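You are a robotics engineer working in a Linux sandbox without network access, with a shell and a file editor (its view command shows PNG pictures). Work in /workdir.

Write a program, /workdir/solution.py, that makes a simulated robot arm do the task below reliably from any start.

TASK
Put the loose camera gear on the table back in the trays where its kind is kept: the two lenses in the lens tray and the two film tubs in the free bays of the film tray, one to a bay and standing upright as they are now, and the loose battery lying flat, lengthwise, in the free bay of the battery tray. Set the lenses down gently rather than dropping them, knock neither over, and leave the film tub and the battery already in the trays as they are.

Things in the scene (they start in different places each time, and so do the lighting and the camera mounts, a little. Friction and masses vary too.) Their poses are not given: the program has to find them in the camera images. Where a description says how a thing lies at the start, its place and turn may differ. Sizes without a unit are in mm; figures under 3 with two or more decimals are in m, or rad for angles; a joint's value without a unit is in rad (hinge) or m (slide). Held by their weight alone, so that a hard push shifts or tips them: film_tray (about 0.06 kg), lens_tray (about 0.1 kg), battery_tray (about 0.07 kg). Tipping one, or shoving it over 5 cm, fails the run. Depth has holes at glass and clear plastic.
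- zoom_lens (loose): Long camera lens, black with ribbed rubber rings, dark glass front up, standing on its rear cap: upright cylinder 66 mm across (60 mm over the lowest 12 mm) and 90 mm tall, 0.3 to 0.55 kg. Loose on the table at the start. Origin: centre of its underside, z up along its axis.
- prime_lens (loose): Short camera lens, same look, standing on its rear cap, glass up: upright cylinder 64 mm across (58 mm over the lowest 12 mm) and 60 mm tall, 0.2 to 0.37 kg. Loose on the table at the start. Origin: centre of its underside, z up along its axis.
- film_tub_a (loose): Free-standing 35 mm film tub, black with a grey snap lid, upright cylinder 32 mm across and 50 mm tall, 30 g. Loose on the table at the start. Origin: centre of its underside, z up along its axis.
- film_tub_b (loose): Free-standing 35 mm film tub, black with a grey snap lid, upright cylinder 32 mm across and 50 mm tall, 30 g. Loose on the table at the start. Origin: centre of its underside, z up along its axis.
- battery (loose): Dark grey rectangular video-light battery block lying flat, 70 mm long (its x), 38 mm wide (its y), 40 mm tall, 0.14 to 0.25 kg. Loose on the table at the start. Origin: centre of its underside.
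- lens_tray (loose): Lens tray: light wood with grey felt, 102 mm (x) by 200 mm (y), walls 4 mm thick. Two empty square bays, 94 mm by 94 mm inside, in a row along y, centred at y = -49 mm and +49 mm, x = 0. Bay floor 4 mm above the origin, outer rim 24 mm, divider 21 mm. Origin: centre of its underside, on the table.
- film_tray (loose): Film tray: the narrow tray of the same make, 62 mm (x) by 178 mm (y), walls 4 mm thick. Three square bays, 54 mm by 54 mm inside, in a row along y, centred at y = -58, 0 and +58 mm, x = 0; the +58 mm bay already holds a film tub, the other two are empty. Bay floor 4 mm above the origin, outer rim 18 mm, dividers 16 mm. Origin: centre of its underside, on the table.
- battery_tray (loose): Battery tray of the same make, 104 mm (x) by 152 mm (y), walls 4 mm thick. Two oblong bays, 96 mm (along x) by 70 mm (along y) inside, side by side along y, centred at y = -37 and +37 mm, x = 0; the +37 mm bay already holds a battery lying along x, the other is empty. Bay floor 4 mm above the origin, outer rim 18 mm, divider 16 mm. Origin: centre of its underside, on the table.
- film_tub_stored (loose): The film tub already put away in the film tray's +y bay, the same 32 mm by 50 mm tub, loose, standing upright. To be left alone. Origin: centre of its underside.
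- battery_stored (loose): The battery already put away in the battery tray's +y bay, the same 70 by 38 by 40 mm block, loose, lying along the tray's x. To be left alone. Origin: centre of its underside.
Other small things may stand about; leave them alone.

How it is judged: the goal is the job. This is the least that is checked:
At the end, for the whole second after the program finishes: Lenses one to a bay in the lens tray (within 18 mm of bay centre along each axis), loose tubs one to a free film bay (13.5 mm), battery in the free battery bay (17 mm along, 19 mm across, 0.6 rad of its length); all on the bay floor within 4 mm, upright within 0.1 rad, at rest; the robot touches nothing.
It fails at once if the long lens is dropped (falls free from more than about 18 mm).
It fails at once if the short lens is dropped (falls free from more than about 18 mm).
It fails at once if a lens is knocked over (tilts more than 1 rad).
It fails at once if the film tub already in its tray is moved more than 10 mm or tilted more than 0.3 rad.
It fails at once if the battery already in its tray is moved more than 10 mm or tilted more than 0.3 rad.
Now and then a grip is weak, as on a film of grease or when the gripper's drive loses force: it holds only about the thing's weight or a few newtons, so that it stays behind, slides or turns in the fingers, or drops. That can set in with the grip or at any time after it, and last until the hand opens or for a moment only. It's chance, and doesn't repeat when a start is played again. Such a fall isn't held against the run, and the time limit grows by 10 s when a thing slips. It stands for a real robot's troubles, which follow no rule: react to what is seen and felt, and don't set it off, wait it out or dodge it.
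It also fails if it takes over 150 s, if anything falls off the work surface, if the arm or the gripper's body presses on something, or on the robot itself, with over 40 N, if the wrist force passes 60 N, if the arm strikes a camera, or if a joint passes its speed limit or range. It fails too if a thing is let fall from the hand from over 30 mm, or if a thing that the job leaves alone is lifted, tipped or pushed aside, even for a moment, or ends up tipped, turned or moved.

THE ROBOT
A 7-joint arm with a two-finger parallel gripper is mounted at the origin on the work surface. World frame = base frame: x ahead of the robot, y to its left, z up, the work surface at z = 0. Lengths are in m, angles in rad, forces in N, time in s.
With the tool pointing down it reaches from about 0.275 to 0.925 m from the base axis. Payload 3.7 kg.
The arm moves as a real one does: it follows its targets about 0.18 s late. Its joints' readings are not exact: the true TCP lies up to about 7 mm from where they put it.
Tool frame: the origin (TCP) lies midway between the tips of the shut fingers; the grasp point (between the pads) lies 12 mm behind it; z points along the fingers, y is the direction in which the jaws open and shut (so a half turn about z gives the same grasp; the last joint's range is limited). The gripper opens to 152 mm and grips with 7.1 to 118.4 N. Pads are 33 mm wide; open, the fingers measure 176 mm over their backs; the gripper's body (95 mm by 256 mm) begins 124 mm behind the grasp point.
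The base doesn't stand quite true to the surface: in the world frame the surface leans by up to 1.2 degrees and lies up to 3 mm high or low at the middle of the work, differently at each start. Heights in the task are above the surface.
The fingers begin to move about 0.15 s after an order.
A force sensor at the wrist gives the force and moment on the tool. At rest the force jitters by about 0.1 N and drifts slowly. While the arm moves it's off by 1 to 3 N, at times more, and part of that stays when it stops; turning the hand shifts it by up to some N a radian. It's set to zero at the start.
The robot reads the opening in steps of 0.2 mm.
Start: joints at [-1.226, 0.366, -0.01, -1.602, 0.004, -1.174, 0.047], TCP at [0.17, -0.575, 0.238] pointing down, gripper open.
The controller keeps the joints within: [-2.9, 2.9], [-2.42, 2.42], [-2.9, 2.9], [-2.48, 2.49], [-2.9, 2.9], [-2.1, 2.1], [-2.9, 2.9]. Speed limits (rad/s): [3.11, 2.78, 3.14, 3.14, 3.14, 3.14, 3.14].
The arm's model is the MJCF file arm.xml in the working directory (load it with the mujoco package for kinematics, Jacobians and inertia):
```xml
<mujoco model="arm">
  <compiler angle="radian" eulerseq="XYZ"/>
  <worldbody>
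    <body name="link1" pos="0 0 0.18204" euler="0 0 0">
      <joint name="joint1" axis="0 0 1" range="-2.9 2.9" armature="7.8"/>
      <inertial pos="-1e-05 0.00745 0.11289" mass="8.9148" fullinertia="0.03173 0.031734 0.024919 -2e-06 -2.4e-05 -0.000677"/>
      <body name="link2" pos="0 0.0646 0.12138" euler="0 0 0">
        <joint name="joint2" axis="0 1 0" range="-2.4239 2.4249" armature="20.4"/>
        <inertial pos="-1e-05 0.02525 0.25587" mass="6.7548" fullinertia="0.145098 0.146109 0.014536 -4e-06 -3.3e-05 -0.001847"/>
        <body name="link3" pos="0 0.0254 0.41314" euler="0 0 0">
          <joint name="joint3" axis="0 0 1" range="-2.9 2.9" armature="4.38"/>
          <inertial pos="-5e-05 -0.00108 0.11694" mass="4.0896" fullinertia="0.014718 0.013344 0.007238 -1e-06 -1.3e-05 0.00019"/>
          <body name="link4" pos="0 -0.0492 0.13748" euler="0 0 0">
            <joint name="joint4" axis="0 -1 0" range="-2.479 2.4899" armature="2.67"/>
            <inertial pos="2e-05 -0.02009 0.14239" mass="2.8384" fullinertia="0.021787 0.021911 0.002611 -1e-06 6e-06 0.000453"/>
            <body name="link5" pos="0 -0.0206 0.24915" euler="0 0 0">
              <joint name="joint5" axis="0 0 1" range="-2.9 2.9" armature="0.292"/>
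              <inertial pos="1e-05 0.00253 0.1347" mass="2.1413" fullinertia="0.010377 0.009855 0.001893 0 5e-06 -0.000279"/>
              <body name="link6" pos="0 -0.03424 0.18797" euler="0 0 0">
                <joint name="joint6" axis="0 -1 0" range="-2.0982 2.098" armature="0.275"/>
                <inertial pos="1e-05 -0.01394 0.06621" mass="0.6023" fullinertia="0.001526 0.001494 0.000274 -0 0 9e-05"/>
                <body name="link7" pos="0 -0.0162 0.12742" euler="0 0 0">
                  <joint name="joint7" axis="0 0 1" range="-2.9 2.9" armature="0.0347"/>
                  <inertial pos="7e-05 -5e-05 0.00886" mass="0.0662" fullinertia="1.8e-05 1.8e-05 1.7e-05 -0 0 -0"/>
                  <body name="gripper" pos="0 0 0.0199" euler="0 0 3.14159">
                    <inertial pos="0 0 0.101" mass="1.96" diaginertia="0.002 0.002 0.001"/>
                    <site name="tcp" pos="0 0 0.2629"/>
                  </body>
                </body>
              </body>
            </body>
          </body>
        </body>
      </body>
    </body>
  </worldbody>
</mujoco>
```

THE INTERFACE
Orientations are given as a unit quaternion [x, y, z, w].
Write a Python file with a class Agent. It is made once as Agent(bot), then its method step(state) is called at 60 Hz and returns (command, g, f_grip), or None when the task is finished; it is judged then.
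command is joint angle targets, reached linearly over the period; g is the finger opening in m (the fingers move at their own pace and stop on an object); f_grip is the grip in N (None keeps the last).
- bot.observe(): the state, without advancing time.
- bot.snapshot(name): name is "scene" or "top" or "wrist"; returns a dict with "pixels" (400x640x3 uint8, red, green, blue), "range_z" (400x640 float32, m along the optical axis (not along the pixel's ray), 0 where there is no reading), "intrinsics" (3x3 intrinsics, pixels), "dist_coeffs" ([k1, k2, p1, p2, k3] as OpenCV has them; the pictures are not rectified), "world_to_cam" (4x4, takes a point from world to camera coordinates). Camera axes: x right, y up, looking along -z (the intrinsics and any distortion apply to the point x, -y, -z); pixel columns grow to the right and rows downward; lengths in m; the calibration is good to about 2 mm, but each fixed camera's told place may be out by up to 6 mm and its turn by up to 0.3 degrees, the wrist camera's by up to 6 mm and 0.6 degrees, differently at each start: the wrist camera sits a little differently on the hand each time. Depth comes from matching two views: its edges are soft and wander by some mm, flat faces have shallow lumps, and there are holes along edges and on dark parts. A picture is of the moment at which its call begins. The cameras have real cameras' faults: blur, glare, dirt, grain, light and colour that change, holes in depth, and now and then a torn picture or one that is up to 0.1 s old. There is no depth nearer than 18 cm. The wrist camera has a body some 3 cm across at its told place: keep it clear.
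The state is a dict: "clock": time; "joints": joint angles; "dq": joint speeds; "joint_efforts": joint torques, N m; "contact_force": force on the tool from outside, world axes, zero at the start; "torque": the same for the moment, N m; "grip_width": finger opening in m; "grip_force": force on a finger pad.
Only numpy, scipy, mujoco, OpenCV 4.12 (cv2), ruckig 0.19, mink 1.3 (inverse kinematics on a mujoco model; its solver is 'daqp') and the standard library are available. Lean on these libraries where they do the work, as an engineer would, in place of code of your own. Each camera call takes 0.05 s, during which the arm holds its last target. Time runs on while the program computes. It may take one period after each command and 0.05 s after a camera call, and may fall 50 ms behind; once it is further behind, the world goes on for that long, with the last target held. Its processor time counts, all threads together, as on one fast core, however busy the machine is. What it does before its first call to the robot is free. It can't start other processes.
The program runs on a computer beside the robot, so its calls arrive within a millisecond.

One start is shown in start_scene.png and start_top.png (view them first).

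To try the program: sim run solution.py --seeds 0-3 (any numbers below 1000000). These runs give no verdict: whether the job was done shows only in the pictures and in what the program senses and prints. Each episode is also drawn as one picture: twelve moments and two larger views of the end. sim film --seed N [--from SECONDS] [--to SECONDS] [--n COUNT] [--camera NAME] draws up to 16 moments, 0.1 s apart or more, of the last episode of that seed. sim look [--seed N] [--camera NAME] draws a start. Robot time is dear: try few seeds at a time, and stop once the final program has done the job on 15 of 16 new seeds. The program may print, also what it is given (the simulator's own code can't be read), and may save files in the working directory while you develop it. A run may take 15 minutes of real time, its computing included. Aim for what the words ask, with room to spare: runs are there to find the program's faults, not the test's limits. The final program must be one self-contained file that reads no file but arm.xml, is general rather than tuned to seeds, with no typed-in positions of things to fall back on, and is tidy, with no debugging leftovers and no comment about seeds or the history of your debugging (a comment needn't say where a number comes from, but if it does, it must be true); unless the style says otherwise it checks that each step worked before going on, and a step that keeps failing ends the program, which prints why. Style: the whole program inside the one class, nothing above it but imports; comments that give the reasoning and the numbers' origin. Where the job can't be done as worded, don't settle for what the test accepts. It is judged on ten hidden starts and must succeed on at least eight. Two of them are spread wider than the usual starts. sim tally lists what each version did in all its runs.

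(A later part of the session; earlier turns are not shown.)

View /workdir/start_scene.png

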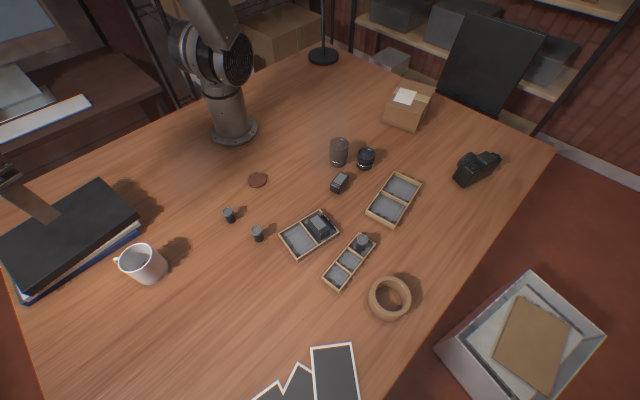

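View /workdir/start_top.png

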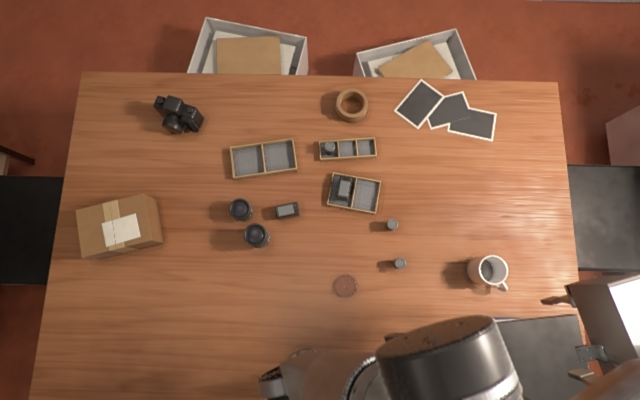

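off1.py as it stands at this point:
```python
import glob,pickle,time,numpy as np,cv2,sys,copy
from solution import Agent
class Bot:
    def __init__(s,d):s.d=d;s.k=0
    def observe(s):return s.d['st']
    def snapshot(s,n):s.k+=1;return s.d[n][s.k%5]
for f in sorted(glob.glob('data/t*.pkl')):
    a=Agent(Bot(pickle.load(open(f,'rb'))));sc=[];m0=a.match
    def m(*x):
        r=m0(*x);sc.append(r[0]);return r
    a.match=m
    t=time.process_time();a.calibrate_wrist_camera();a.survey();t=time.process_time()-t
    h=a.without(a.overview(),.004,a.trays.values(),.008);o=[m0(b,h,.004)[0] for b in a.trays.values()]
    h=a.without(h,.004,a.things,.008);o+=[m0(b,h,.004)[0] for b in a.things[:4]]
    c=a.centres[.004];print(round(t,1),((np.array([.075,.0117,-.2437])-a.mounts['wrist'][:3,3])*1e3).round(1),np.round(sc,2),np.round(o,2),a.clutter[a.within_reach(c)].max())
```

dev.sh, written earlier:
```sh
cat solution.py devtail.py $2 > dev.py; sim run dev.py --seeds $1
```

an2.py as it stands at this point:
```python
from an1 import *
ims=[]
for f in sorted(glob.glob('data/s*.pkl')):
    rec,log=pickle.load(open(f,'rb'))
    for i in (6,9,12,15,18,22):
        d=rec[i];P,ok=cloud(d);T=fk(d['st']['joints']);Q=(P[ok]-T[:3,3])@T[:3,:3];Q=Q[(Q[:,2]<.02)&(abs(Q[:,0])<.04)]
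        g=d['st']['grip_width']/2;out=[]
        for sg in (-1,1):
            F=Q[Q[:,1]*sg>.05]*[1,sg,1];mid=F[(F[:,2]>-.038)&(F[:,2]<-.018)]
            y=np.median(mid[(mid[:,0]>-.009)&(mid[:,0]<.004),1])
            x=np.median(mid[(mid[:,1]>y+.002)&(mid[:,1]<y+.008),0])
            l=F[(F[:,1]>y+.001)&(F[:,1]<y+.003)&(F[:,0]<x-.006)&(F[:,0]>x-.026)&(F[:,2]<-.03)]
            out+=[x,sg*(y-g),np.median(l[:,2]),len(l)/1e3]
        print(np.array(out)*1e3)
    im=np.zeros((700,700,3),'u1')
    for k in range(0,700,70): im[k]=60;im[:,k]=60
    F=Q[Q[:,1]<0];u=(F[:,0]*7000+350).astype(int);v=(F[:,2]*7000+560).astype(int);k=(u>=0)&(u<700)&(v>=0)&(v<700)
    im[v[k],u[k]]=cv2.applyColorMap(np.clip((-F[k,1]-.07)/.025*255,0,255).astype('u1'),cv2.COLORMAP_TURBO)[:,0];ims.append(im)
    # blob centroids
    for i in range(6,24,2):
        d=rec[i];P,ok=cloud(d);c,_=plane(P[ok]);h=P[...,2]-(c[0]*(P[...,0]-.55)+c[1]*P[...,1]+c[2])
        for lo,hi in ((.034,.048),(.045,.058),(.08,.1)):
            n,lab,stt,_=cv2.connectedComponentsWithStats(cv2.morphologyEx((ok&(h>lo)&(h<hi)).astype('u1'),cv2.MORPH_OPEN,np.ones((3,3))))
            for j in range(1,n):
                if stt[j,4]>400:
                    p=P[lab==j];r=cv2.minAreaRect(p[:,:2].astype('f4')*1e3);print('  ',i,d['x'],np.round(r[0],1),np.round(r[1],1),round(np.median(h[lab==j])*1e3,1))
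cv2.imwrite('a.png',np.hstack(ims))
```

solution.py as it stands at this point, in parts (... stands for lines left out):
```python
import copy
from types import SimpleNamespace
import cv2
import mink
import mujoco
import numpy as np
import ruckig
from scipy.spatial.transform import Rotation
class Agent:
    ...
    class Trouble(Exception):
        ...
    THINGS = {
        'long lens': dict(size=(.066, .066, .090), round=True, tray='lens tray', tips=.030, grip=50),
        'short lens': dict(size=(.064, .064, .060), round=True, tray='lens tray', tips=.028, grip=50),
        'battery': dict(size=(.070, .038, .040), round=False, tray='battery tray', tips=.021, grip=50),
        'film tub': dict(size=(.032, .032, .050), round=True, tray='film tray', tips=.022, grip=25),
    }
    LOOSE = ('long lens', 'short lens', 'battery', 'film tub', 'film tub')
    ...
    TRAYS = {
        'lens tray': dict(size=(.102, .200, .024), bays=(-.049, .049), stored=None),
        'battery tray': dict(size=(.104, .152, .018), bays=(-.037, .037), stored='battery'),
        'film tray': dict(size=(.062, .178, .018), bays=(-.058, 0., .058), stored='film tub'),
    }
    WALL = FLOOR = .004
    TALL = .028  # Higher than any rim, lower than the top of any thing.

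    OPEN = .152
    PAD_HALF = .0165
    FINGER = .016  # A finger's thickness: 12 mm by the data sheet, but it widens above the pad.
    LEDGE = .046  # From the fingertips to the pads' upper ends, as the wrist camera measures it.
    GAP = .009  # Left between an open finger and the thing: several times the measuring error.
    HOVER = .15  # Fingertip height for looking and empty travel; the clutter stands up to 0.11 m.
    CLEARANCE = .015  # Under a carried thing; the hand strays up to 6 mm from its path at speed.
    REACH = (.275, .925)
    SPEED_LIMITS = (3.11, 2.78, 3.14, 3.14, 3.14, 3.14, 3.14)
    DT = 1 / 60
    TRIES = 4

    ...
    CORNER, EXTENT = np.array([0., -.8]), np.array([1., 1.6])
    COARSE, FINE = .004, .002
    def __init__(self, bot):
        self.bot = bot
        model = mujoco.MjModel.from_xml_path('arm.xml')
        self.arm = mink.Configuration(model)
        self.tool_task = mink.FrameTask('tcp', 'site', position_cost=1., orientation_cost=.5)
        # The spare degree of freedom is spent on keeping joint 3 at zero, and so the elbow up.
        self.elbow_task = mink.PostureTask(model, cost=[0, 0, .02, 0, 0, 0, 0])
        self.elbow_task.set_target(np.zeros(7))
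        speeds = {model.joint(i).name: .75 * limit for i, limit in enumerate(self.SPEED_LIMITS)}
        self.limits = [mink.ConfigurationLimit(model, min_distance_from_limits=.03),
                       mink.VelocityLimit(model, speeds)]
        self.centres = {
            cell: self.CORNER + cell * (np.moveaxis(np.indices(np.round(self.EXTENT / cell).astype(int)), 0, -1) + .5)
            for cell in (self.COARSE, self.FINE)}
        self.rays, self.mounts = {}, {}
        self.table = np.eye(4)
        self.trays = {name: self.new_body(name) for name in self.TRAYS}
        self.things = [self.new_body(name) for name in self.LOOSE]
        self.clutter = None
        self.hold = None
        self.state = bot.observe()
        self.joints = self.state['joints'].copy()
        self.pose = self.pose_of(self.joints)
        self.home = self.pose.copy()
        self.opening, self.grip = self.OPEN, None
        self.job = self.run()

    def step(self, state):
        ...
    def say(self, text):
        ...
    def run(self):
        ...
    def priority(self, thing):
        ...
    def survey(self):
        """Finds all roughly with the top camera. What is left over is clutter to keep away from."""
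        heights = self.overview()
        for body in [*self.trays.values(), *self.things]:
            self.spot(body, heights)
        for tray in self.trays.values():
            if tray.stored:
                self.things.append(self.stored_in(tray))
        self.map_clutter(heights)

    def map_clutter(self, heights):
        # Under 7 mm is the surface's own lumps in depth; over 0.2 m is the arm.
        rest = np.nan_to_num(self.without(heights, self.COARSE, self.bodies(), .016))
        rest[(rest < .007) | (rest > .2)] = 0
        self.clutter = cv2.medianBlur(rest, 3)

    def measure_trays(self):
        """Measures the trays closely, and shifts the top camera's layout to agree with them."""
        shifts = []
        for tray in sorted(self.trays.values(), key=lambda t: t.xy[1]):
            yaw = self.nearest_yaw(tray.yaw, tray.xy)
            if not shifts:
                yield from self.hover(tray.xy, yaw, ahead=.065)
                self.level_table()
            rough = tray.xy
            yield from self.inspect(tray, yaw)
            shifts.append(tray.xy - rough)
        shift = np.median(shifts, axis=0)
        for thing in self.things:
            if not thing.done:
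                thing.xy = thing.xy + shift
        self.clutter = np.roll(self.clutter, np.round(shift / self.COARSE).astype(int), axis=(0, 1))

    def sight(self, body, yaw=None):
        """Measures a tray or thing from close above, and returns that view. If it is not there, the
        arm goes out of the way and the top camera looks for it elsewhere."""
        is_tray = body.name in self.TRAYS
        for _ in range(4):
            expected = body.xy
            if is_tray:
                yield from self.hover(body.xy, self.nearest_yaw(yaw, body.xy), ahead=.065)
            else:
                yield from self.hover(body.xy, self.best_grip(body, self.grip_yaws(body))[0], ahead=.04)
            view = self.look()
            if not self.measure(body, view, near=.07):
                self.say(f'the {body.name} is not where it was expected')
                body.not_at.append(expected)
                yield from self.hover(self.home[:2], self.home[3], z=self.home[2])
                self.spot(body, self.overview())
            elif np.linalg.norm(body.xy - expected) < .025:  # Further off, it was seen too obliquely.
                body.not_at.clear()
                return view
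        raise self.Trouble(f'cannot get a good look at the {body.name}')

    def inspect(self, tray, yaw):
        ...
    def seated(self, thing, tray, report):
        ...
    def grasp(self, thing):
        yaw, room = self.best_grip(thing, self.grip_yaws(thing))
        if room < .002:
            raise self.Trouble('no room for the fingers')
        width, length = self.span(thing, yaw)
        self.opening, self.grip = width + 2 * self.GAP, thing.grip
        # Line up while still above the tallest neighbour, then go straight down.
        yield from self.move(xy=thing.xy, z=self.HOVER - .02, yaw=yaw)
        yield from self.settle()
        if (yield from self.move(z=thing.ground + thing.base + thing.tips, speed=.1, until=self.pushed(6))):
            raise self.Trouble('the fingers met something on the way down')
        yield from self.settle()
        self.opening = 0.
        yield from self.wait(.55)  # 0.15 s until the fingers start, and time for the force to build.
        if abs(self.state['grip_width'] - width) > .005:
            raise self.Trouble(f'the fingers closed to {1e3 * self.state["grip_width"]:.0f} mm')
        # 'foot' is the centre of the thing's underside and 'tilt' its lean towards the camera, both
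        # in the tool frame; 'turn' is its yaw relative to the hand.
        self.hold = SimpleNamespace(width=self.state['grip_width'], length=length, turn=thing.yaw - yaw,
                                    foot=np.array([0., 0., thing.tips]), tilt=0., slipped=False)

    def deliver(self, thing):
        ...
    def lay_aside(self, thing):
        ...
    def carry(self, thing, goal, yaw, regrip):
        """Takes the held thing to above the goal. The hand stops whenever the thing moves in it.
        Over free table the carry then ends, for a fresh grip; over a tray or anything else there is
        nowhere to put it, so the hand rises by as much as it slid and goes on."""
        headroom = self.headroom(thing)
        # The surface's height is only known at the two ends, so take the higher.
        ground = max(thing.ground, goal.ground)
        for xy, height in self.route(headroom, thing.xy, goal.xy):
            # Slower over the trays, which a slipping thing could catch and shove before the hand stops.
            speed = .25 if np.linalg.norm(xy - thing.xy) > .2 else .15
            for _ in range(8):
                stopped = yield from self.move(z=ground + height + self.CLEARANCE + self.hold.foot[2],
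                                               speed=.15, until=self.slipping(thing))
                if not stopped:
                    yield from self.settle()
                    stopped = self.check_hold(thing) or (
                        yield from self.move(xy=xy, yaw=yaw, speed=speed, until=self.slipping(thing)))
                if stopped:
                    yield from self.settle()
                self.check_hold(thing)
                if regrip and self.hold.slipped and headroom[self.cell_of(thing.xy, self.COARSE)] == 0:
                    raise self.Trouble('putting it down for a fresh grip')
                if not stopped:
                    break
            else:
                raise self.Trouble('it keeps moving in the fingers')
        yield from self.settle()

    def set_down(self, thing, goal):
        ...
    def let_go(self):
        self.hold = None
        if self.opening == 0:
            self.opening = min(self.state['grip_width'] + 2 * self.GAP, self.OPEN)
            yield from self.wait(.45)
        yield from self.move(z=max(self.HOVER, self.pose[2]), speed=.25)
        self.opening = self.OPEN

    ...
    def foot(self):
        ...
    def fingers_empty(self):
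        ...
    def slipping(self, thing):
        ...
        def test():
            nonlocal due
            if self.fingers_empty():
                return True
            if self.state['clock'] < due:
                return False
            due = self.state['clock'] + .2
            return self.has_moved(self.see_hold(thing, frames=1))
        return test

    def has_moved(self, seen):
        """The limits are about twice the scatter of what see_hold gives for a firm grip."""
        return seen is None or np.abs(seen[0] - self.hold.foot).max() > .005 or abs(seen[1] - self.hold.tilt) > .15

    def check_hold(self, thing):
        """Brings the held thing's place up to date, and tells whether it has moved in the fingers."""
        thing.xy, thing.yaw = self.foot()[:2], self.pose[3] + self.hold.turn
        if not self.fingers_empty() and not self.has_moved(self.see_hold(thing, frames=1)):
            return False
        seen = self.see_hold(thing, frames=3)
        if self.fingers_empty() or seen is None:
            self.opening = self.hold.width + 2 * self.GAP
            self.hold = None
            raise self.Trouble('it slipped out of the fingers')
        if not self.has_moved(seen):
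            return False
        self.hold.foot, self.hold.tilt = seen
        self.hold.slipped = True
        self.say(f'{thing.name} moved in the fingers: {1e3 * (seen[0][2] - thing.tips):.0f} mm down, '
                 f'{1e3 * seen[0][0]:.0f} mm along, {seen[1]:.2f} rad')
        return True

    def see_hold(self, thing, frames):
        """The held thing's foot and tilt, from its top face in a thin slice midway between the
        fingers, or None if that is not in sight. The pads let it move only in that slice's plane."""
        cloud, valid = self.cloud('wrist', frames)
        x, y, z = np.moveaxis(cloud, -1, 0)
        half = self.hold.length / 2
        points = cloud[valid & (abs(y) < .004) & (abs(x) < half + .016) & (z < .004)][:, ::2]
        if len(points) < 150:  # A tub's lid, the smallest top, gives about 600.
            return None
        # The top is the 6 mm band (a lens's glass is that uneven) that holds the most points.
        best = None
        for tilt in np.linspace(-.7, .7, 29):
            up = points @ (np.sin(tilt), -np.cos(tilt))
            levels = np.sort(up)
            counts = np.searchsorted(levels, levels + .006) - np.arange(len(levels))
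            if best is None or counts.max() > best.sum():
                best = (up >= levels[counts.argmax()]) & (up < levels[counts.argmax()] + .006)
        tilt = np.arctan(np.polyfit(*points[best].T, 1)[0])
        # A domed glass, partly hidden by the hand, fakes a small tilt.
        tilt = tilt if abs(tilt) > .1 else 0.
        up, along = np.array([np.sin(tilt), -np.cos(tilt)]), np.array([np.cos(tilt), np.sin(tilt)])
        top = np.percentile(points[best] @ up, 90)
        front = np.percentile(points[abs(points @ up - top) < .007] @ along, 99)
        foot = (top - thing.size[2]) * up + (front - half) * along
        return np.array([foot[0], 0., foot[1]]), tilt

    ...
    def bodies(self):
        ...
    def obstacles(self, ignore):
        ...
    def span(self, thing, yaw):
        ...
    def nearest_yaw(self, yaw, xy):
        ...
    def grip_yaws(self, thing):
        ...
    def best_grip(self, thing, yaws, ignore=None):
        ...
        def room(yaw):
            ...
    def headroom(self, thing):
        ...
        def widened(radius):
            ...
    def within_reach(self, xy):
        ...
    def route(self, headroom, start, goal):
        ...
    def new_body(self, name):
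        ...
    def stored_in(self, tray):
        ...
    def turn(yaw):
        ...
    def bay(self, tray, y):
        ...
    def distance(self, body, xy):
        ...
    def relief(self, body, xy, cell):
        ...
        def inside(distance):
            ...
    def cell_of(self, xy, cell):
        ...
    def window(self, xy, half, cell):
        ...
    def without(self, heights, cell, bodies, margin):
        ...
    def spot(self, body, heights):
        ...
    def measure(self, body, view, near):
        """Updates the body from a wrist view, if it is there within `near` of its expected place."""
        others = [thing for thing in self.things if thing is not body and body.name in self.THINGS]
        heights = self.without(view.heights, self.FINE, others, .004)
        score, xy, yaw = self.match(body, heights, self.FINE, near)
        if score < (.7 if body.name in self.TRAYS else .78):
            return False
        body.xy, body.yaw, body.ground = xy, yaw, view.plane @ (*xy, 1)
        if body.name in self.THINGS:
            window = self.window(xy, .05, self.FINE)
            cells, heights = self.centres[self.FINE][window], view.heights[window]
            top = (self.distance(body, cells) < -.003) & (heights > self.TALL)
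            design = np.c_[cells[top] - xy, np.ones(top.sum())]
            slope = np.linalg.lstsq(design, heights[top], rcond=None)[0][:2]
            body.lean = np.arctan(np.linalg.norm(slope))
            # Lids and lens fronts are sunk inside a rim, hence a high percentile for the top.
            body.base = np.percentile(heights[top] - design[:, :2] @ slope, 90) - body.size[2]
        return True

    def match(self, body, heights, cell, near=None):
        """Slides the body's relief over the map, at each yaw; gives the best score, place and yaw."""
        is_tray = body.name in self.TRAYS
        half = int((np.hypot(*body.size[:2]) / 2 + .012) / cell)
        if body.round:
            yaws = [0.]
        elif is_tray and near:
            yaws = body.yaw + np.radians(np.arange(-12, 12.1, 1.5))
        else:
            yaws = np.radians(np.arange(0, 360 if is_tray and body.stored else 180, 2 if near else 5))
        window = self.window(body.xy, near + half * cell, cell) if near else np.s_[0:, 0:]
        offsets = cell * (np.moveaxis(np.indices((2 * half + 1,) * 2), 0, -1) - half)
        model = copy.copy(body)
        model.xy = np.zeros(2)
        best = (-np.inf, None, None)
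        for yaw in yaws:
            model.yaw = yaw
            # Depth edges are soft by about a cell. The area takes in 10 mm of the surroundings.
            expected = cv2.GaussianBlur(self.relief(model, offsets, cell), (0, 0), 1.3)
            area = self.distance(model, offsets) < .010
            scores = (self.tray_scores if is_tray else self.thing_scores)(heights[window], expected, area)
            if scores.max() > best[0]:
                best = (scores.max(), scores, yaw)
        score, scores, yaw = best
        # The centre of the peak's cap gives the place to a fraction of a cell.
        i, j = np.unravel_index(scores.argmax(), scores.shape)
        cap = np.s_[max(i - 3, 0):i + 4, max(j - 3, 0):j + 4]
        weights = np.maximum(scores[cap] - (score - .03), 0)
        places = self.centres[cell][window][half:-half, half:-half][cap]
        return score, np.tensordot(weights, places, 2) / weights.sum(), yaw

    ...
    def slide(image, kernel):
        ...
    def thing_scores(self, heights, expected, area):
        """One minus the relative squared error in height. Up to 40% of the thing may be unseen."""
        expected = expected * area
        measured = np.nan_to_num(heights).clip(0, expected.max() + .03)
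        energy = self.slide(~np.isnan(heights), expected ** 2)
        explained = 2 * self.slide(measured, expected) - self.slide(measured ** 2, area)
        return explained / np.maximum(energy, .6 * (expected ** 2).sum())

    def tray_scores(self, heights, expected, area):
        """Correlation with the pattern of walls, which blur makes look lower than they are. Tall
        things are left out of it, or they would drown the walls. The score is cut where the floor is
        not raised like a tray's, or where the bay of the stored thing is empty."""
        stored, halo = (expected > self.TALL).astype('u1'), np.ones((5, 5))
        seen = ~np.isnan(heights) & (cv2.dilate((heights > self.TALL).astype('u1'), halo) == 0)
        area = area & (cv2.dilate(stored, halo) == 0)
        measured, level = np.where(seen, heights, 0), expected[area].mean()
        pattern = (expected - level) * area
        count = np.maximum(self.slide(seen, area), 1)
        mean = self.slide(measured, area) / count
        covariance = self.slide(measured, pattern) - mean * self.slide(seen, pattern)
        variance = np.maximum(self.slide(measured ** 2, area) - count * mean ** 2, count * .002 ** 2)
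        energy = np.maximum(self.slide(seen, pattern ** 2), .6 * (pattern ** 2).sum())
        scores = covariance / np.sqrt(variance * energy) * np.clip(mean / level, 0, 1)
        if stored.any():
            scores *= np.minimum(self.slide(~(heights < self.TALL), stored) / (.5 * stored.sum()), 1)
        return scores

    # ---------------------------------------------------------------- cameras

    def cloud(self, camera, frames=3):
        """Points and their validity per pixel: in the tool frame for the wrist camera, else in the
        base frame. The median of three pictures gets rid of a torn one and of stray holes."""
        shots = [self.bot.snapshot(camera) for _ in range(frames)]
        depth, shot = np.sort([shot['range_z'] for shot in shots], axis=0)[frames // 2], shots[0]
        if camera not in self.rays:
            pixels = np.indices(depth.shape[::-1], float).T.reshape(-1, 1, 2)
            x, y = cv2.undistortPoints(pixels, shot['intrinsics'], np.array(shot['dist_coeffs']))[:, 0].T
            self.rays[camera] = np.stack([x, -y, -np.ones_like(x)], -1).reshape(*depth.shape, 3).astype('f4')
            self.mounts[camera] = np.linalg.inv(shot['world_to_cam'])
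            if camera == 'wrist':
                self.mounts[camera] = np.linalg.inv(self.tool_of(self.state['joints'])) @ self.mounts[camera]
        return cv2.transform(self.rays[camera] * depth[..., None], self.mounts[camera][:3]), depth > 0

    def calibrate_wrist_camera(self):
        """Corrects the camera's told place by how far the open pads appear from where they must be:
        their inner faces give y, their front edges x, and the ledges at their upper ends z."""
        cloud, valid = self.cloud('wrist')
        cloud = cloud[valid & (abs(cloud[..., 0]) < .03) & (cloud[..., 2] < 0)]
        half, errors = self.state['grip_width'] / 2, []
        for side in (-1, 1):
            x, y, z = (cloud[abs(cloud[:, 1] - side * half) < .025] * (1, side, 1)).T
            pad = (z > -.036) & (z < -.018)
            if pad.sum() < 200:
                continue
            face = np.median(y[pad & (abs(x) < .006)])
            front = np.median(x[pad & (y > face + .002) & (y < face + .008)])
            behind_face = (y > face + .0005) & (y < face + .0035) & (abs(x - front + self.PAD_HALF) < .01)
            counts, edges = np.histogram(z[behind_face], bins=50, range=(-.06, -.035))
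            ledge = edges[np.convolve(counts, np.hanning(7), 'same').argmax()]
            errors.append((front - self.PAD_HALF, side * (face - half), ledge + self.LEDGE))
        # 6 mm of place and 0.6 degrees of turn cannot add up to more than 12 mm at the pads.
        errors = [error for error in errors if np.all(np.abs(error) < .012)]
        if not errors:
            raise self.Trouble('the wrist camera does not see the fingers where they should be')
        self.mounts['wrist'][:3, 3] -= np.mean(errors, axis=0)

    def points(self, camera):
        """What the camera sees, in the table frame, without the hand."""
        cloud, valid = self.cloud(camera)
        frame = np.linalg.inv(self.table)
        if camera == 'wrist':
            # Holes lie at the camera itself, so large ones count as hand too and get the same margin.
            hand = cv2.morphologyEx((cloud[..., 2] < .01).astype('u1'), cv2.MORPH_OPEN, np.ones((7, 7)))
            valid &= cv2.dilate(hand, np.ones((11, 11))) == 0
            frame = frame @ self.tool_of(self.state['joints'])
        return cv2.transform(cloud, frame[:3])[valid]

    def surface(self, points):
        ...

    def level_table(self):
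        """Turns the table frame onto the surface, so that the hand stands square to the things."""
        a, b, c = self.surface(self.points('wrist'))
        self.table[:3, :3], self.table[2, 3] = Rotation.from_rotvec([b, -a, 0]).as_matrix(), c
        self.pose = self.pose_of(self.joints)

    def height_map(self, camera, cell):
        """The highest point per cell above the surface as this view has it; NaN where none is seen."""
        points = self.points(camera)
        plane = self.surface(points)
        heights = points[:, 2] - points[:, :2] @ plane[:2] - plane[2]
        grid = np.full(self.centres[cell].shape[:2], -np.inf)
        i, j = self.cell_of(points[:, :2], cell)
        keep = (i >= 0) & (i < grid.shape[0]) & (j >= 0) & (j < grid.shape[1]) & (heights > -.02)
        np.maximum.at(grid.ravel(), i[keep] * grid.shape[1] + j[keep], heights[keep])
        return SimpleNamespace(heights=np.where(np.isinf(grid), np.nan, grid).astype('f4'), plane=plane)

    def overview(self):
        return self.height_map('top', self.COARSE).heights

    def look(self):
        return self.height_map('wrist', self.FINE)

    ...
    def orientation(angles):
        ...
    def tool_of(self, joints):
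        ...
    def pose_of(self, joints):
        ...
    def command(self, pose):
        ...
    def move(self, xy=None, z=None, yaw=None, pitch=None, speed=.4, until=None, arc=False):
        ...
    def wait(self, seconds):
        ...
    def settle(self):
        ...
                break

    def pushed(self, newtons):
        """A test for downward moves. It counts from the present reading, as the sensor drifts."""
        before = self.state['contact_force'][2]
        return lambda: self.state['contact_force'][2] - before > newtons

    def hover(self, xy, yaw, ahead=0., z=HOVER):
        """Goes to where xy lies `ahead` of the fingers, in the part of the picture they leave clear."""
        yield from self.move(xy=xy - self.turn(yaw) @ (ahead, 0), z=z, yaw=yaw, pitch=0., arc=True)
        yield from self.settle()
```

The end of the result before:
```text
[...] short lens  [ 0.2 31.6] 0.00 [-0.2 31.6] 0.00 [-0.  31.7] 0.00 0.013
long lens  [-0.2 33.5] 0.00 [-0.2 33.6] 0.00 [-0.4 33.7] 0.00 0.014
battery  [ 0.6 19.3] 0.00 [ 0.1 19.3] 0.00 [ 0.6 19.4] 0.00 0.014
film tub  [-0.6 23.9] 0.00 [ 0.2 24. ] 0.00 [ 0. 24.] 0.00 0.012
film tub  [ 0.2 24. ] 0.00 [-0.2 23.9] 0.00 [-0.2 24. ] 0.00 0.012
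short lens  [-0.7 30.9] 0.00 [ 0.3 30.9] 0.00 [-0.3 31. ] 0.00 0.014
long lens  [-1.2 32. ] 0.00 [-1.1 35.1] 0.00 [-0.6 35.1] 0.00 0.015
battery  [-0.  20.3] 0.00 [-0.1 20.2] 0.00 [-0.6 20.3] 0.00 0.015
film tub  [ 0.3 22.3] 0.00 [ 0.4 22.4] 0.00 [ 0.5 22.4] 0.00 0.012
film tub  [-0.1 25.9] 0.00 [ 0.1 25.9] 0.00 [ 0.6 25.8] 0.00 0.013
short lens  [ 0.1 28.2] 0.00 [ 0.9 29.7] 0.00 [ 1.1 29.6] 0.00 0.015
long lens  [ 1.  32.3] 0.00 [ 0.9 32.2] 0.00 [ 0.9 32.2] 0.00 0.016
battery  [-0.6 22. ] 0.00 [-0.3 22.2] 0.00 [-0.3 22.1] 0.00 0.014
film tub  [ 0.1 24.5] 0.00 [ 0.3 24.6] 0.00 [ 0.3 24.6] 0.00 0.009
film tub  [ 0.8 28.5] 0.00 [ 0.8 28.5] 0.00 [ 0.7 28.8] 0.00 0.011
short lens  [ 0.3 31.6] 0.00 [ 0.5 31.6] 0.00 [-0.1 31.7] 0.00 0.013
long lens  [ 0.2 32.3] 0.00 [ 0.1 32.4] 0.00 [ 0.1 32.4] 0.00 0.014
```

```bash
cd /workdir; cat > ed.py <<'E'
def edit(*pairs):
    s=open('/workdir/solution.py').read()
    for a,b in pairs:
        assert s.count(a)==1,(s.count(a),a)
        s=s.replace(a,b)
    open('/workdir/solution.py','w').write(s)
E
python - <<'E'
from ed import edit
edit(
("""        # 'foot' is the centre of the thing's underside and 'tilt' its lean towards the camera, both
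        # in the tool frame; 'turn' is its yaw relative to the hand.
        self.hold = SimpleNamespace(width=self.state['grip_width'], length=length, turn=thing.yaw - yaw,
                                    foot=np.array([0., 0., thing.tips]), tilt=0., slipped=False)
""","""        seen = self.see_hold(thing, length, frames=3)
        if seen is None:
            raise self.Trouble('not seen between the fingers')
        # 'foot' is the centre of the thing's underside and 'tilt' its lean towards the camera, both
        # in the tool frame; 'turn' is its yaw relative to the hand.
        self.hold = SimpleNamespace(width=self.state['grip_width'], length=length, turn=thing.yaw - yaw,
                                    foot=seen[0], tilt=seen[1], slipped=False)
"""),
("return self.has_moved(self.see_hold(thing, frames=1))\n        return test","return self.has_moved(self.see_hold(thing, self.hold.length, frames=1))\n        return test"),
('''        """The limits are about twice the scatter of what see_hold gives for a firm grip."""
        return seen is None or np.abs(seen[0] - self.hold.foot).max() > .005 or''','''        """In a firm grip the foot measures the same to within a millimetre."""
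        return seen is None or np.abs(seen[0] - self.hold.foot).max() > .004 or'''),
("self.see_hold(thing, frames=1)):\n            return False\n        seen = self.see_hold(thing, frames=3)","self.see_hold(thing, self.hold.length, frames=1)):\n            return False\n        seen = self.see_hold(thing, self.hold.length, frames=3)"),
("def see_hold(self, thing, frames):","def see_hold(self, thing, length, frames):"),
("half = self.hold.length / 2","half = length / 2"),
("""                if regrip and self.hold.slipped and headroom[self.cell_of(thing.xy, self.COARSE)] == 0:
                    raise self.Trouble('putting it down for a fresh grip')
""","""                if regrip and self.wants_fresh_grip(thing) and headroom[self.cell_of(thing.xy, self.COARSE)] == 0:
                    raise self.Trouble('the grip is weak; putting it down for a fresh one')
"""),
("""    def has_moved(self""",'''    def wants_fresh_grip(self, thing):
        """After a slide, or when the pads press far less than ordered, if tries and time allow:
        putting one thing away takes about 17 s."""
        weak = self.hold.slipped or self.state['grip_force'] < .75 * thing.grip
        needed = 17 * (1 + sum(not t.done for t in self.things))
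        return weak and thing.tries < self.TRIES - 1 and self.state['clock'] + needed < self.TIME_LIMIT

    def has_moved(self'''),
("    TRIES = 4\n","    TRIES = 5\n    TIME_LIMIT = 150\n"),
("""                self.spot(body, self.overview())
""","""                heights = self.overview()
                self.spot(body, heights)
                self.map_clutter(heights)
"""),
("""        self.clutter = cv2.medianBlur(rest, 3)
""","""        self.clutter = cv2.medianBlur(rest, 3)
        self.safe_z = max(self.HOVER, self.clutter[self.within_reach(self.centres[self.COARSE])].max() + .035)
"""),
("""        self.clutter = np.roll(self.clutter, np.round(shift / self.COARSE).astype(int), axis=(0, 1))
""","""        self.top_shift = np.round(shift / self.COARSE).astype(int)
        self.clutter = np.roll(self.clutter, self.top_shift, axis=(0, 1))
"""),
("return self.height_map('top', self.COARSE).heights","return np.roll(self.height_map('top', self.COARSE, frames=5).heights, self.top_shift, axis=(0, 1))"),
("return self.height_map('wrist', self.FINE)","return self.height_map('wrist', self.FINE, frames=3)"),
("def height_map(self, camera, cell):","def height_map(self, camera, cell, frames):"),
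("points = self.points(camera)","points = self.points(camera, frames)"),
("def points(self, camera):","def points(self, camera, frames):"),
("cloud, valid = self.cloud(camera)\n","cloud, valid = self.cloud(camera, frames)\n"),
("self.surface(self.points('wrist'))","self.surface(self.points('wrist', frames=3))"),
("self.cloud('wrist')\n","self.cloud('wrist', frames=3)\n"),
("def cloud(self, camera, frames=3)","def cloud(self, camera, frames)"),
("The median of three pictures","The median of several pictures"),
("        self.clutter = None\n","        self.clutter, self.top_shift, self.safe_z = None, (0, 0), self.HOVER\n"),
("    HOVER = .15  # Fingertip height for looking and empty travel; the clutter stands up to 0.11 m.","    HOVER = .15  # Fingertip height for looking and empty travel, unless the clutter needs more."),
("z=self.HOVER - .02, yaw=yaw","z=self.safe_z - .02, yaw=yaw"),
("z=max(self.HOVER, self.pose[2])","z=max(self.safe_z, self.pose[2])"),
("ahead=0., z=HOVER):","ahead=0., z=0.):"),
("""        yield from self.move(xy=xy - self.turn(yaw) @ (ahead, 0), z=z, yaw=yaw, pitch=0., arc=True)""","""        yield from self.move(xy=xy - self.turn(yaw) @ (ahead, 0), z=max(z, self.safe_z), yaw=yaw, pitch=0., arc=True)"""),
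("""            scores *= np.minimum(self.slide(~(heights < self.TALL), stored) / (.5 * stored.sum()), 1)""","""            scores *= np.minimum(self.slide(heights > self.TALL, stored) / (.4 * stored.sum()), 1)"""),
)
E
python off1.py
cat > off4.py <<'E'
import glob,pickle,time,numpy as np,cv2
from solution import Agent
class Bot:
    def observe(s):return s.st
    def snapshot(s,n):s.k+=1;return s.q[s.k%len(s.q)]
for f in sorted(glob.glob('data/s*.pkl')):
    rec,_=pickle.load(open(f,'rb'));b=Bot();b.k=0;b.st=rec[6]['st'];a=Agent(b);b.q=rec[6:8];a.calibrate_wrist_camera()
    for i in (10,12,16,18,22):
        b.q=rec[i:i+2];a.state=rec[i]['st'];v=a.look();out=[]
        for th in a.things[:4]:
            h=v.heights.copy();o=[]
            for k in range(3):
                th.xy=np.array([.6,0]);s,xy,yaw=a.match(th,h,.002,.45) if th.round or i==18 else (0,th.xy,0);h[a.window(xy,.03,.002)]=np.nan
                if s>.6:o.append(f'{s:.2f}@{xy.round(2)}')
            out.append(th.name+' '+' '.join(o))
        print(i,' | '.join(out))
E
python off4.py
```

```text
3.3 [-6.5  1.8  0.5] [0.68 0.76 0.75 0.95 0.96 0.95 0.88 0.87] [0.39 0.45 0.41 0.78 0.6  0.67 0.64] 0.105151154
3.0 [-4.7 -3.6 -1.5] [0.75 0.69 0.71 0.93 0.94 0.95 0.9  0.84] [0.46 0.51 0.48 0.82 0.58 0.71 0.6 ] 0.09474288
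2.8 [-2.4  0.6 -2.7] [0.71 0.7  0.61 0.92 0.94 0.92 0.89 0.89] [0.34 0.4  0.35 0.77 0.59 0.72 0.66] 0.10895903
3.1 [-5.7  1.8 -1.7] [0.66 0.71 0.69 0.94 0.96 0.96 0.91 0.86] [0.41 0.51 0.39 0.78 0.6  0.72 0.61] 0.09942843
3.1 [2.6 1.6 1.5] [0.71 0.75 0.75 0.96 0.94 0.95 0.9  0.84] [0.44 0.56 0.48 0.74 0.61 0.74 0.58] 0.14274587
2.9 [-1.7  0.8  4.8] [0.78 0.66 0.73 0.9  0.93 0.92 0.94 0.84] [0.36 0.5  0.44 0.76 0.61 0.69 0.69] 0.09502236
2.8 [-3.   2.3 -4.2] [0.73 0.57 0.73 0.92 0.92 0.94 0.92 0.84] [0.42 0.47 0.39 0.81 0.61 0.7  0.62] 0.098403946
3.1 [-3.3 -0.8 -1.2] [0.74 0.73 0.7  0.95 0.96 0.94 0.87 0.87] [0.37 0.38 0.4  0.77 0.63 0.65 0.57] 0.1078276
3.2 [-3.8 -1.1 -2. ] [0.73 0.7  0.52 0.94 0.93 0.97 0.9  0.84] [0.41 0.47 0.48 0.76 0.59 0.73 0.61] 0.09509455
3.7 [-2.   3.1 -2. ] [0.67 0.77 0.64 0.91 0.94 0.93 0.94 0.94] [0.33 0.45 0.35 0.77 0.61 0.66 0.66] 0.10174434
3.3 [-5.3 -3.6  2.8] [0.7  0.72 0.78 0.92 0.96 0.93 0.91 0.73] [0.35 0.43 0.33 0.79 0.61 0.71 0.62] 0.09395886
2.7 [-6.8  3.   1.3] [0.74 0.72 0.72 0.95 0.91 0.96 0.95 0.84] [0.39 0.37 0.35 0.77 0.59 0.68 0.65] 0.09515028
2.8 [-0.6 -0.2 -3.7] [0.68 0.72 0.67 0.95 0.92 0.96 0.87 0.86] [0.41 0.48 0.38 0.78 0.59 0.67 0.62] 0.09596915
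2.6 [-1.4  3.8 -3.5] [0.71 0.77 0.7  0.95 0.96 0.94 0.93 0.76] [0.39 0.5  0.39 0.77 0.61 0.65 0.59] 0.09408157
3.0 [-4.4  1.6 -1.7] [0.71 0.67 0.67 0.94 0.94 0.94 0.96 0.93] [0.36 0.5  0.38 0.83 0.57 0.69 0.62] 0.10546064
3.5 [-2.2 -4.9 -4.2] [0.76 0.71 0.75 0.93 0.95 0.92 0.96 0.93] [0.37 0.45 0.4  0.77 0.58 0.73 0.61] 0.094520636
3.9 [-6.2 -0.5 -2.2] [0.72 0.72 0.75 0.94 0.94 0.93 0.92 0.85] [0.43 0.49 0.39 0.76 0.65 0.71 0.6 ] 0.09453072
3.0 [ 0.6 -0.3 -3.2] [0.72 0.64 0.8  0.93 0.95 0.96 0.84 0.82] [0.37 0.49 0.37 0.76 0.61 0.73 0.6 ] 0.0940751
3.7 [-5.4  1.4 -4.7] [0.66 0.67 0.7  0.95 0.93 0.94 0.84 0.79] [0.39 0.46 0.43 0.76 0.59 0.69 0.6 ] 0.09461869
3.3 [-3.  -2.6  0.3] [0.76 0.69 0.76 0.96 0.94 0.95 0.93 0.9 ] [0.38 0.49 0.41 0.78 0.6  0.7  0.61] 0.1018179
10 long lens 0.87@[0.44 0.18] 0.70@[ 0.58 -0.15] | short lens 0.95@[0.44 0.18] 0.83@[ 0.58 -0.15] | battery  | film tub 0.81@[0.69 0.14] 0.81@[ 0.45 -0.14] 0.72@[0.46 0.05]
12 long lens  | short lens  | battery  | film tub 0.78@[0.69 0.14]
16 long lens 0.64@[ 0.57 -0.14] | short lens 0.77@[ 0.57 -0.14] | battery  | film tub 
18 long lens 0.63@[ 0.58 -0.15] | short lens 0.76@[ 0.57 -0.15] | battery 0.87@[ 0.58 -0.14] 0.73@[0.45 0.07] | film tub 0.81@[ 0.45 -0.14] 0.75@[0.45 0.06]
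22 long lens 0.71@[0.44 0.17] | short lens 0.82@[0.44 0.17] 0.69@[0.43 0.05] 0.61@[ 0.78 -0.06] | battery  | film tub 0.75@[0.69 0.14]
10 long lens 0.92@[0.55 0.01] 0.65@[0.72 0.42] 0.61@[0.5  0.45] | short lens 0.74@[0.61 0.24] 0.70@[0.4  0.21] 0.62@[0.72 0.42] | battery  | film tub 0.89@[0.46 0.33] 0.82@[0.38 0.21]
12 long lens 0.89@[0.55 0.01] 0.63@[0.6  0.24] | short lens 0.77@[0.61 0.24] | battery  | film tub 0.80@[0.46 0.33]
16 long lens 0.88@[0.55 0.01] | short lens  | battery  | film tub 0.82@[ 0.6  -0.26]
18 long lens 0.93@[0.55 0.01] | short lens  | battery 0.60@[ 0.79 -0.13] 0.77@[ 0.8  -0.08] | film tub 0.67@[ 0.78 -0.1 ]
22 long lens 0.93@[0.55 0.01] | short lens 0.62@[ 0.81 -0.08] | battery  | film tub 0.65@[ 0.83 -0.07]
```

```bash
cd /workdir; python - <<'E'
from ed import edit
s=open('solution.py').read()
a=s.index("        if score < (.7 if body.name in self.TRAYS else .78):");b=s.index("    def match(self")
edit((s[a:b],'''        found = copy.copy(body)
        found.xy, found.yaw, found.ground = xy, yaw, view.plane @ (*xy, 1)
        # True trays score over 0.8 at this range; for things it is the top face that decides.
        if not (score > .7 if body.name in self.TRAYS else score > .35 and self.measure_top(found, heights)):
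            return False
        vars(body).update(vars(found))
        return True

    def measure_top(self, thing, heights):
        """Sets the thing's base and lean from its top face, and tells whether that face has the
        right outline and a height the thing can have: on the table, or at most on a tray's rim."""
        window = self.window(thing.xy, .055, self.FINE)
        cells, heights = self.centres[self.FINE][window], heights[window]
        outline = self.distance(thing, cells)
        core = (outline < -.003) & (heights > self.TALL)
        if core.sum() < .4 * (outline < -.003).sum():
            return False
        design = np.dstack([cells - thing.xy, np.ones_like(outline)])
        plane = np.linalg.lstsq(design[core], heights[core], rcond=None)[0]
        above = heights - design @ plane
        thing.lean = np.arctan(np.linalg.norm(plane[:2]))
        # Lids and lens fronts are sunk inside a rim, hence a high percentile for the top.
        thing.base = plane[2] + np.percentile(above[core], 90) - thing.size[2]
        top, expected = (abs(above) < .008) & (outline < .010), (outline < 0) & ~np.isnan(heights)
        in_tray = any(self.distance(tray, thing.xy) < thing.size[0] / 2 for tray in self.trays.values())
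        return (top & expected).sum() > .7 * (top | expected).sum() and -.005 < thing.base < (.028 if in_tray else .014)

'''),
('''"""One minus the relative squared error in height. Up to 40% of the thing may be unseen."""''',
'''"""One minus the relative squared error in height; up to 40% of the thing may be unseen. The
        lenses differ only in height, by 30 mm, so an error that large at the top cuts it to a third."""'''),
("""        energy = self.slide(~np.isnan(heights), expected ** 2)
        explained = 2 * self.slide(measured, expected) - self.slide(measured ** 2, area)
        return explained / np.maximum(energy, .6 * (expected ** 2).sum())
""","""        seen, top = ~np.isnan(heights), expected > .9 * expected.max()
        explained = 2 * self.slide(measured, expected) - self.slide(measured ** 2, area)
        fit = explained / np.maximum(self.slide(seen, expected ** 2), .6 * (expected ** 2).sum())
        error = self.slide(measured, top) / np.maximum(self.slide(seen, top), 1) - expected[top].mean()
        return fit * np.exp(-(error / .028) ** 2)
"""))
s=open('off4.py').read()
s=s.replace("if s>.6:o.append(f'{s:.2f}@{xy.round(2)}')","""th.xy,th.yaw=xy,yaw
                if s>.35:o.append(f'{s:.2f}@{xy.round(2)}'+('OK %.1f %.2f'%(th.base*1e3,th.lean) if a.measure_top(th,v.heights) else ''))""").replace("b.q=rec[6:8];","b.q=rec[6:8];a.trays={};")
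open('off4.py','w').write(s)
E
python off1.py; python off4.py
```

```text
2.6 [-6.5  1.8  0.5] [0.68 0.76 0.75 0.95 0.96 0.95 0.88 0.87] [0.39 0.45 0.41 0.71 0.58 0.66 0.58] 0.105151154
2.6 [-4.7 -3.6 -1.5] [0.75 0.69 0.71 0.93 0.93 0.95 0.89 0.84] [0.46 0.51 0.48 0.69 0.51 0.71 0.56] 0.09474288
2.5 [-2.4  0.6 -2.7] [0.71 0.7  0.61 0.92 0.94 0.92 0.89 0.89] [0.34 0.4  0.35 0.72 0.59 0.71 0.6 ] 0.10895903
2.6 [-5.7  1.8 -1.7] [0.66 0.71 0.69 0.94 0.95 0.96 0.91 0.86] [0.41 0.51 0.39 0.69 0.53 0.72 0.55] 0.09942843
2.7 [2.6 1.6 1.5] [0.71 0.75 0.75 0.95 0.94 0.95 0.9  0.84] [0.44 0.56 0.48 0.72 0.51 0.74 0.53] 0.14274587
2.7 [-1.7  0.8  4.8] [0.78 0.66 0.73 0.9  0.93 0.91 0.94 0.84] [0.36 0.5  0.44 0.7  0.61 0.69 0.66] 0.09502236
2.9 [-3.   2.3 -4.2] [0.73 0.57 0.73 0.92 0.91 0.93 0.92 0.84] [0.42 0.47 0.39 0.72 0.59 0.7  0.59] 0.098403946
2.8 [-3.3 -0.8 -1.2] [0.74 0.73 0.7  0.94 0.93 0.94 0.87 0.86] [0.37 0.38 0.4  0.69 0.62 0.64 0.52] 0.1078276
2.7 [-3.8 -1.1 -2. ] [0.73 0.7  0.52 0.93 0.92 0.97 0.89 0.84] [0.41 0.47 0.48 0.7  0.55 0.72 0.58] 0.09509455
2.6 [-2.   3.1 -2. ] [0.67 0.77 0.64 0.91 0.94 0.92 0.94 0.93] [0.33 0.45 0.35 0.71 0.61 0.65 0.59] 0.10174434
2.7 [-5.3 -3.6  2.8] [0.7  0.72 0.78 0.92 0.95 0.92 0.91 0.72] [0.35 0.43 0.33 0.71 0.44 0.71 0.58] 0.09395886
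2.8 [-6.8  3.   1.3] [0.74 0.72 0.72 0.95 0.91 0.96 0.95 0.84] [0.39 0.37 0.35 0.71 0.53 0.68 0.55] 0.09515028
2.7 [-0.6 -0.2 -3.7] [0.68 0.72 0.67 0.94 0.92 0.95 0.86 0.86] [0.41 0.48 0.38 0.69 0.56 0.67 0.58] 0.09596915
2.6 [-1.4  3.8 -3.5] [0.71 0.77 0.7  0.94 0.94 0.94 0.93 0.76] [0.39 0.5  0.39 0.72 0.61 0.64 0.55] 0.09408157
2.5 [-4.4  1.6 -1.7] [0.71 0.67 0.67 0.94 0.93 0.94 0.96 0.93] [0.36 0.5  0.38 0.72 0.51 0.68 0.56] 0.10546064
2.5 [-2.2 -4.9 -4.2] [0.76 0.71 0.75 0.93 0.95 0.92 0.96 0.93] [0.37 0.45 0.4  0.71 0.58 0.73 0.55] 0.094520636
2.5 [-6.2 -0.5 -2.2] [0.72 0.72 0.75 0.94 0.93 0.93 0.92 0.85] [0.43 0.49 0.39 0.71 0.52 0.71 0.51] 0.09453072
2.5 [ 0.6 -0.3 -3.2] [0.72 0.64 0.8  0.93 0.95 0.95 0.84 0.82] [0.37 0.49 0.37 0.7  0.6  0.73 0.58] 0.0940751
2.4 [-5.4  1.4 -4.7] [0.66 0.67 0.7  0.95 0.93 0.94 0.84 0.78] [0.39 0.46 0.43 0.71 0.58 0.69 0.55] 0.09461869
2.5 [-3.  -2.6  0.3] [0.76 0.69 0.76 0.96 0.94 0.94 0.93 0.89] [0.38 0.49 0.41 0.72 0.57 0.7  0.57] 0.1018179
10 long lens  | short lens 0.95@[0.44 0.18]OK -0.5 0.01 0.59@[ 0.58 -0.15] 0.38@[0.69 0.13] | battery  | film tub 0.81@[ 0.45 -0.14]OK -0.3 0.04 0.79@[0.69 0.14]OK 3.7 0.03 0.54@[0.46 0.05]
12 long lens  | short lens 0.39@[0.69 0.13] | battery  | film tub 0.50@[0.69 0.14]OK 4.0 0.01 0.56@[0.47 0.18]
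16 long lens  | short lens 0.75@[ 0.57 -0.14] | battery  | film tub 0.42@[ 0.55 -0.15] 0.64@[ 0.59 -0.15] 0.52@[ 0.45 -0.14]
18 long lens  | short lens 0.72@[ 0.57 -0.15] 0.49@[0.44 0.06] 0.41@[ 0.77 -0.08] | battery 0.83@[ 0.58 -0.14]OK 6.0 0.01 0.61@[ 0.78 -0.1 ] 0.61@[ 0.78 -0.05] | film tub 0.72@[ 0.45 -0.14]OK -0.1 0.02 0.70@[0.45 0.06] 0.46@[ 0.81 -0.03]
22 long lens  | short lens 0.68@[0.44 0.17]OK 1.4 0.04 | battery  | film tub 0.69@[0.69 0.14]OK 4.1 0.02 0.58@[ 0.76 -0.07] 0.51@[ 0.85 -0.09]
10 long lens 0.91@[0.55 0.01]OK -0.4 0.01 0.53@[0.5  0.45] | short lens 0.61@[0.72 0.42] 0.64@[0.55 0.01] 0.55@[0.51 0.45] | battery  | film tub 0.89@[0.46 0.33]OK -0.7 0.02 0.52@[0.42 0.22] 0.75@[0.38 0.21]
12 long lens 0.88@[0.55 0.01]OK 0.2 0.00 | short lens 0.85@[0.55 0.01] | battery  | film tub 0.75@[0.46 0.33] 0.40@[0.71 0.41] 0.67@[0.71 0.36]
16 long lens 0.88@[0.55 0.01]OK 0.2 0.01 | short lens 0.85@[0.55 0.01] | battery  | film tub 0.55@[0.52 0.02]
18 long lens 0.92@[0.55 0.01]OK 0.1 0.00 | short lens 0.90@[0.55 0.01] | battery 0.60@[ 0.79 -0.13] 0.69@[ 0.8  -0.08] 0.36@[ 0.42 -0.19] | film tub 
22 long lens 0.93@[0.55 0.01]OK 0.1 0.01 | short lens 0.89@[0.55 0.01] | battery  | film tub
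```

```bash
cd /workdir; python - <<'E'
from ed import edit
edit(("""            self.opening = self.hold.width + 2 * self.GAP
            self.hold = None
""","""            self.opening, self.hold, thing.base = self.hold.width + 2 * self.GAP, None, 0.
"""),
("""        if self.opening == 0:
            self.opening = min(self.state['grip_width'] + 2 * self.GAP, self.OPEN)
            yield from self.wait(.45)
""","""        if self.opening < self.OPEN:
            self.opening = self.opening or self.state['grip_width'] + 2 * self.GAP
            yield from self.wait(.45)
"""))
E
mkdir -p old; mv data/r* old/; time sh dev.sh 8-11
```

```text
seed 8: ran (90.54 s, 8.94 s of it while the program computed)
  peaks (forces smoothed over 0.04 s; joint_speed as a share of its limit): {'wrist_N': 12.24, 'joint_speed': 0.47}
  printed:
     24.5 s  battery is in its bay: 2.2 mm off centre, +1.5 mm off the floor, leaning 0.03 rad, turned 0.03 rad
     41.2 s  film tub is in its bay: 0.7 mm off centre, -0.8 mm off the floor, leaning 0.01 rad, turned 0.00 rad
     56.3 s  film tub is in its bay: 2.1 mm off centre, -0.9 mm off the floor, leaning 0.01 rad, turned 0.00 rad
     70.1 s  short lens is in its bay: 2.0 mm off centre, -0.1 mm off the floor, leaning 0.01 rad, turned 0.00 rad
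     88.4 s  long lens is in its bay: 2.0 mm off centre, -0.0 mm off the floor, leaning 0.01 rad, turned 0.00 rad
     88.4 s  everything is put away
    data/r22689033
seed 9: ran (102.3 s, 10.45 s of it while the program computed)
  peaks (forces smoothed over 0.04 s; joint_speed as a share of its limit): {'wrist_N': 16.5, 'joint_speed': 0.44}
  printed:
     19.7 s  battery moved in the fingers: 6 mm down, -3 mm along, 0.00 rad
     19.7 s  battery: the grip is weak; putting it down for a fresh one
     36.8 s  battery is in its bay: 1.5 mm off centre, +1.6 mm off the floor, leaning 0.02 rad, turned 0.02 rad
     54.0 s  film tub is in its bay: 1.9 mm off centre, -0.4 mm off the floor, leaning 0.02 rad, turned 0.00 rad
     70.4 s  film tub is in its bay: 2.3 mm off centre, -0.4 mm off the floor, leaning 0.01 rad, turned 0.00 rad
     83.2 s  short lens is in its bay: 1.1 mm off centre, +0.1 mm off the floor, leaning 0.01 rad, turned 0.00 rad
    100.1 s  long lens is in its bay: 2.5 mm off centre, +0.2 mm off the floor, leaning 0.01 rad, turned 0.00 rad
    100.1 s  everything is put away
    data/r22713490
seed 10: ran (112.58 s, 9.8 s of it while the program computed)
  peaks (forces smoothed over 0.04 s; joint_speed as a share of its limit): {'wrist_N': 21.72, 'joint_speed': 0.6}
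  printed:
     27.6 s  battery is in its bay: 1.1 mm off centre, +1.6 mm off the floor, leaning 0.02 rad, turned 0.03 rad
     43.9 s  film tub is in its bay: 1.5 mm off centre, -0.5 mm off the floor, leaning 0.02 rad, turned 0.00 rad
     52.9 s  film tub moved in the fingers: 4 mm down, 1 mm along, 0.00 rad
     52.9 s  film tub: the grip is weak; putting it down for a fresh one
     72.0 s  film tub is in its bay: 2.2 mm off centre, -0.1 mm off the floor, leaning 0.02 rad, turned 0.00 rad
     85.9 s  short lens is in its bay: 0.9 mm off centre, -0.0 mm off the floor, leaning 0.01 rad, turned 0.00 rad
     92.7 s  long lens moved in the fingers: 18 mm down, 2 mm along, 0.00 rad
     92.9 s  long lens: the grip is weak; putting it down for a fresh one
    110.6 s  long lens is in its bay: 3.0 mm off centre, +0.6 mm off the floor, leaning 0.02 rad, turned 0.00 rad
    110.6 s  everything is put away
    data/r22762893
seed 11: ran (91.37 s, 10.12 s of it while the program computed)
  peaks (forces smoothed over 0.04 s; joint_speed as a share of its limit): {'wrist_N': 11.52, 'joint_speed': 0.45}
  printed:
     26.1 s  battery is in its bay: 1.1 mm off centre, +1.4 mm off the floor, leaning 0.00 rad, turned 0.03 rad
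     43.3 s  film tub is in its bay: 0.7 mm off centre, -1.1 mm off the floor, leaning 0.01 rad, turned 0.00 rad
     59.3 s  film tub is in its bay: 1.0 mm off centre, -1.2 mm off the floor, leaning 0.04 rad, turned 0.00 rad
     73.7 s  short lens is in its bay: 2.8 mm off centre, -0.2 mm off the floor, leaning 0.01 rad, turned 0.00 rad
     88.3 s  long lens is in its bay: 1.6 mm off centre, -0.2 mm off the floor, leaning 0.01 rad, turned 0.00 rad
     88.3 s  everything is put away
    data/r22672177
seed 8 drawn, picture: /workdir/pics/film_34_8.png
seed 9 drawn, picture: /workdir/pics/film_34_9.png
seed 10 drawn, picture: /workdir/pics/film_34_10.png
seed 11 drawn, picture: /workdir/pics/film_34_11.png
4 run

real	6m23.358s
user	0m0.034s
sys	0m0.033s
```

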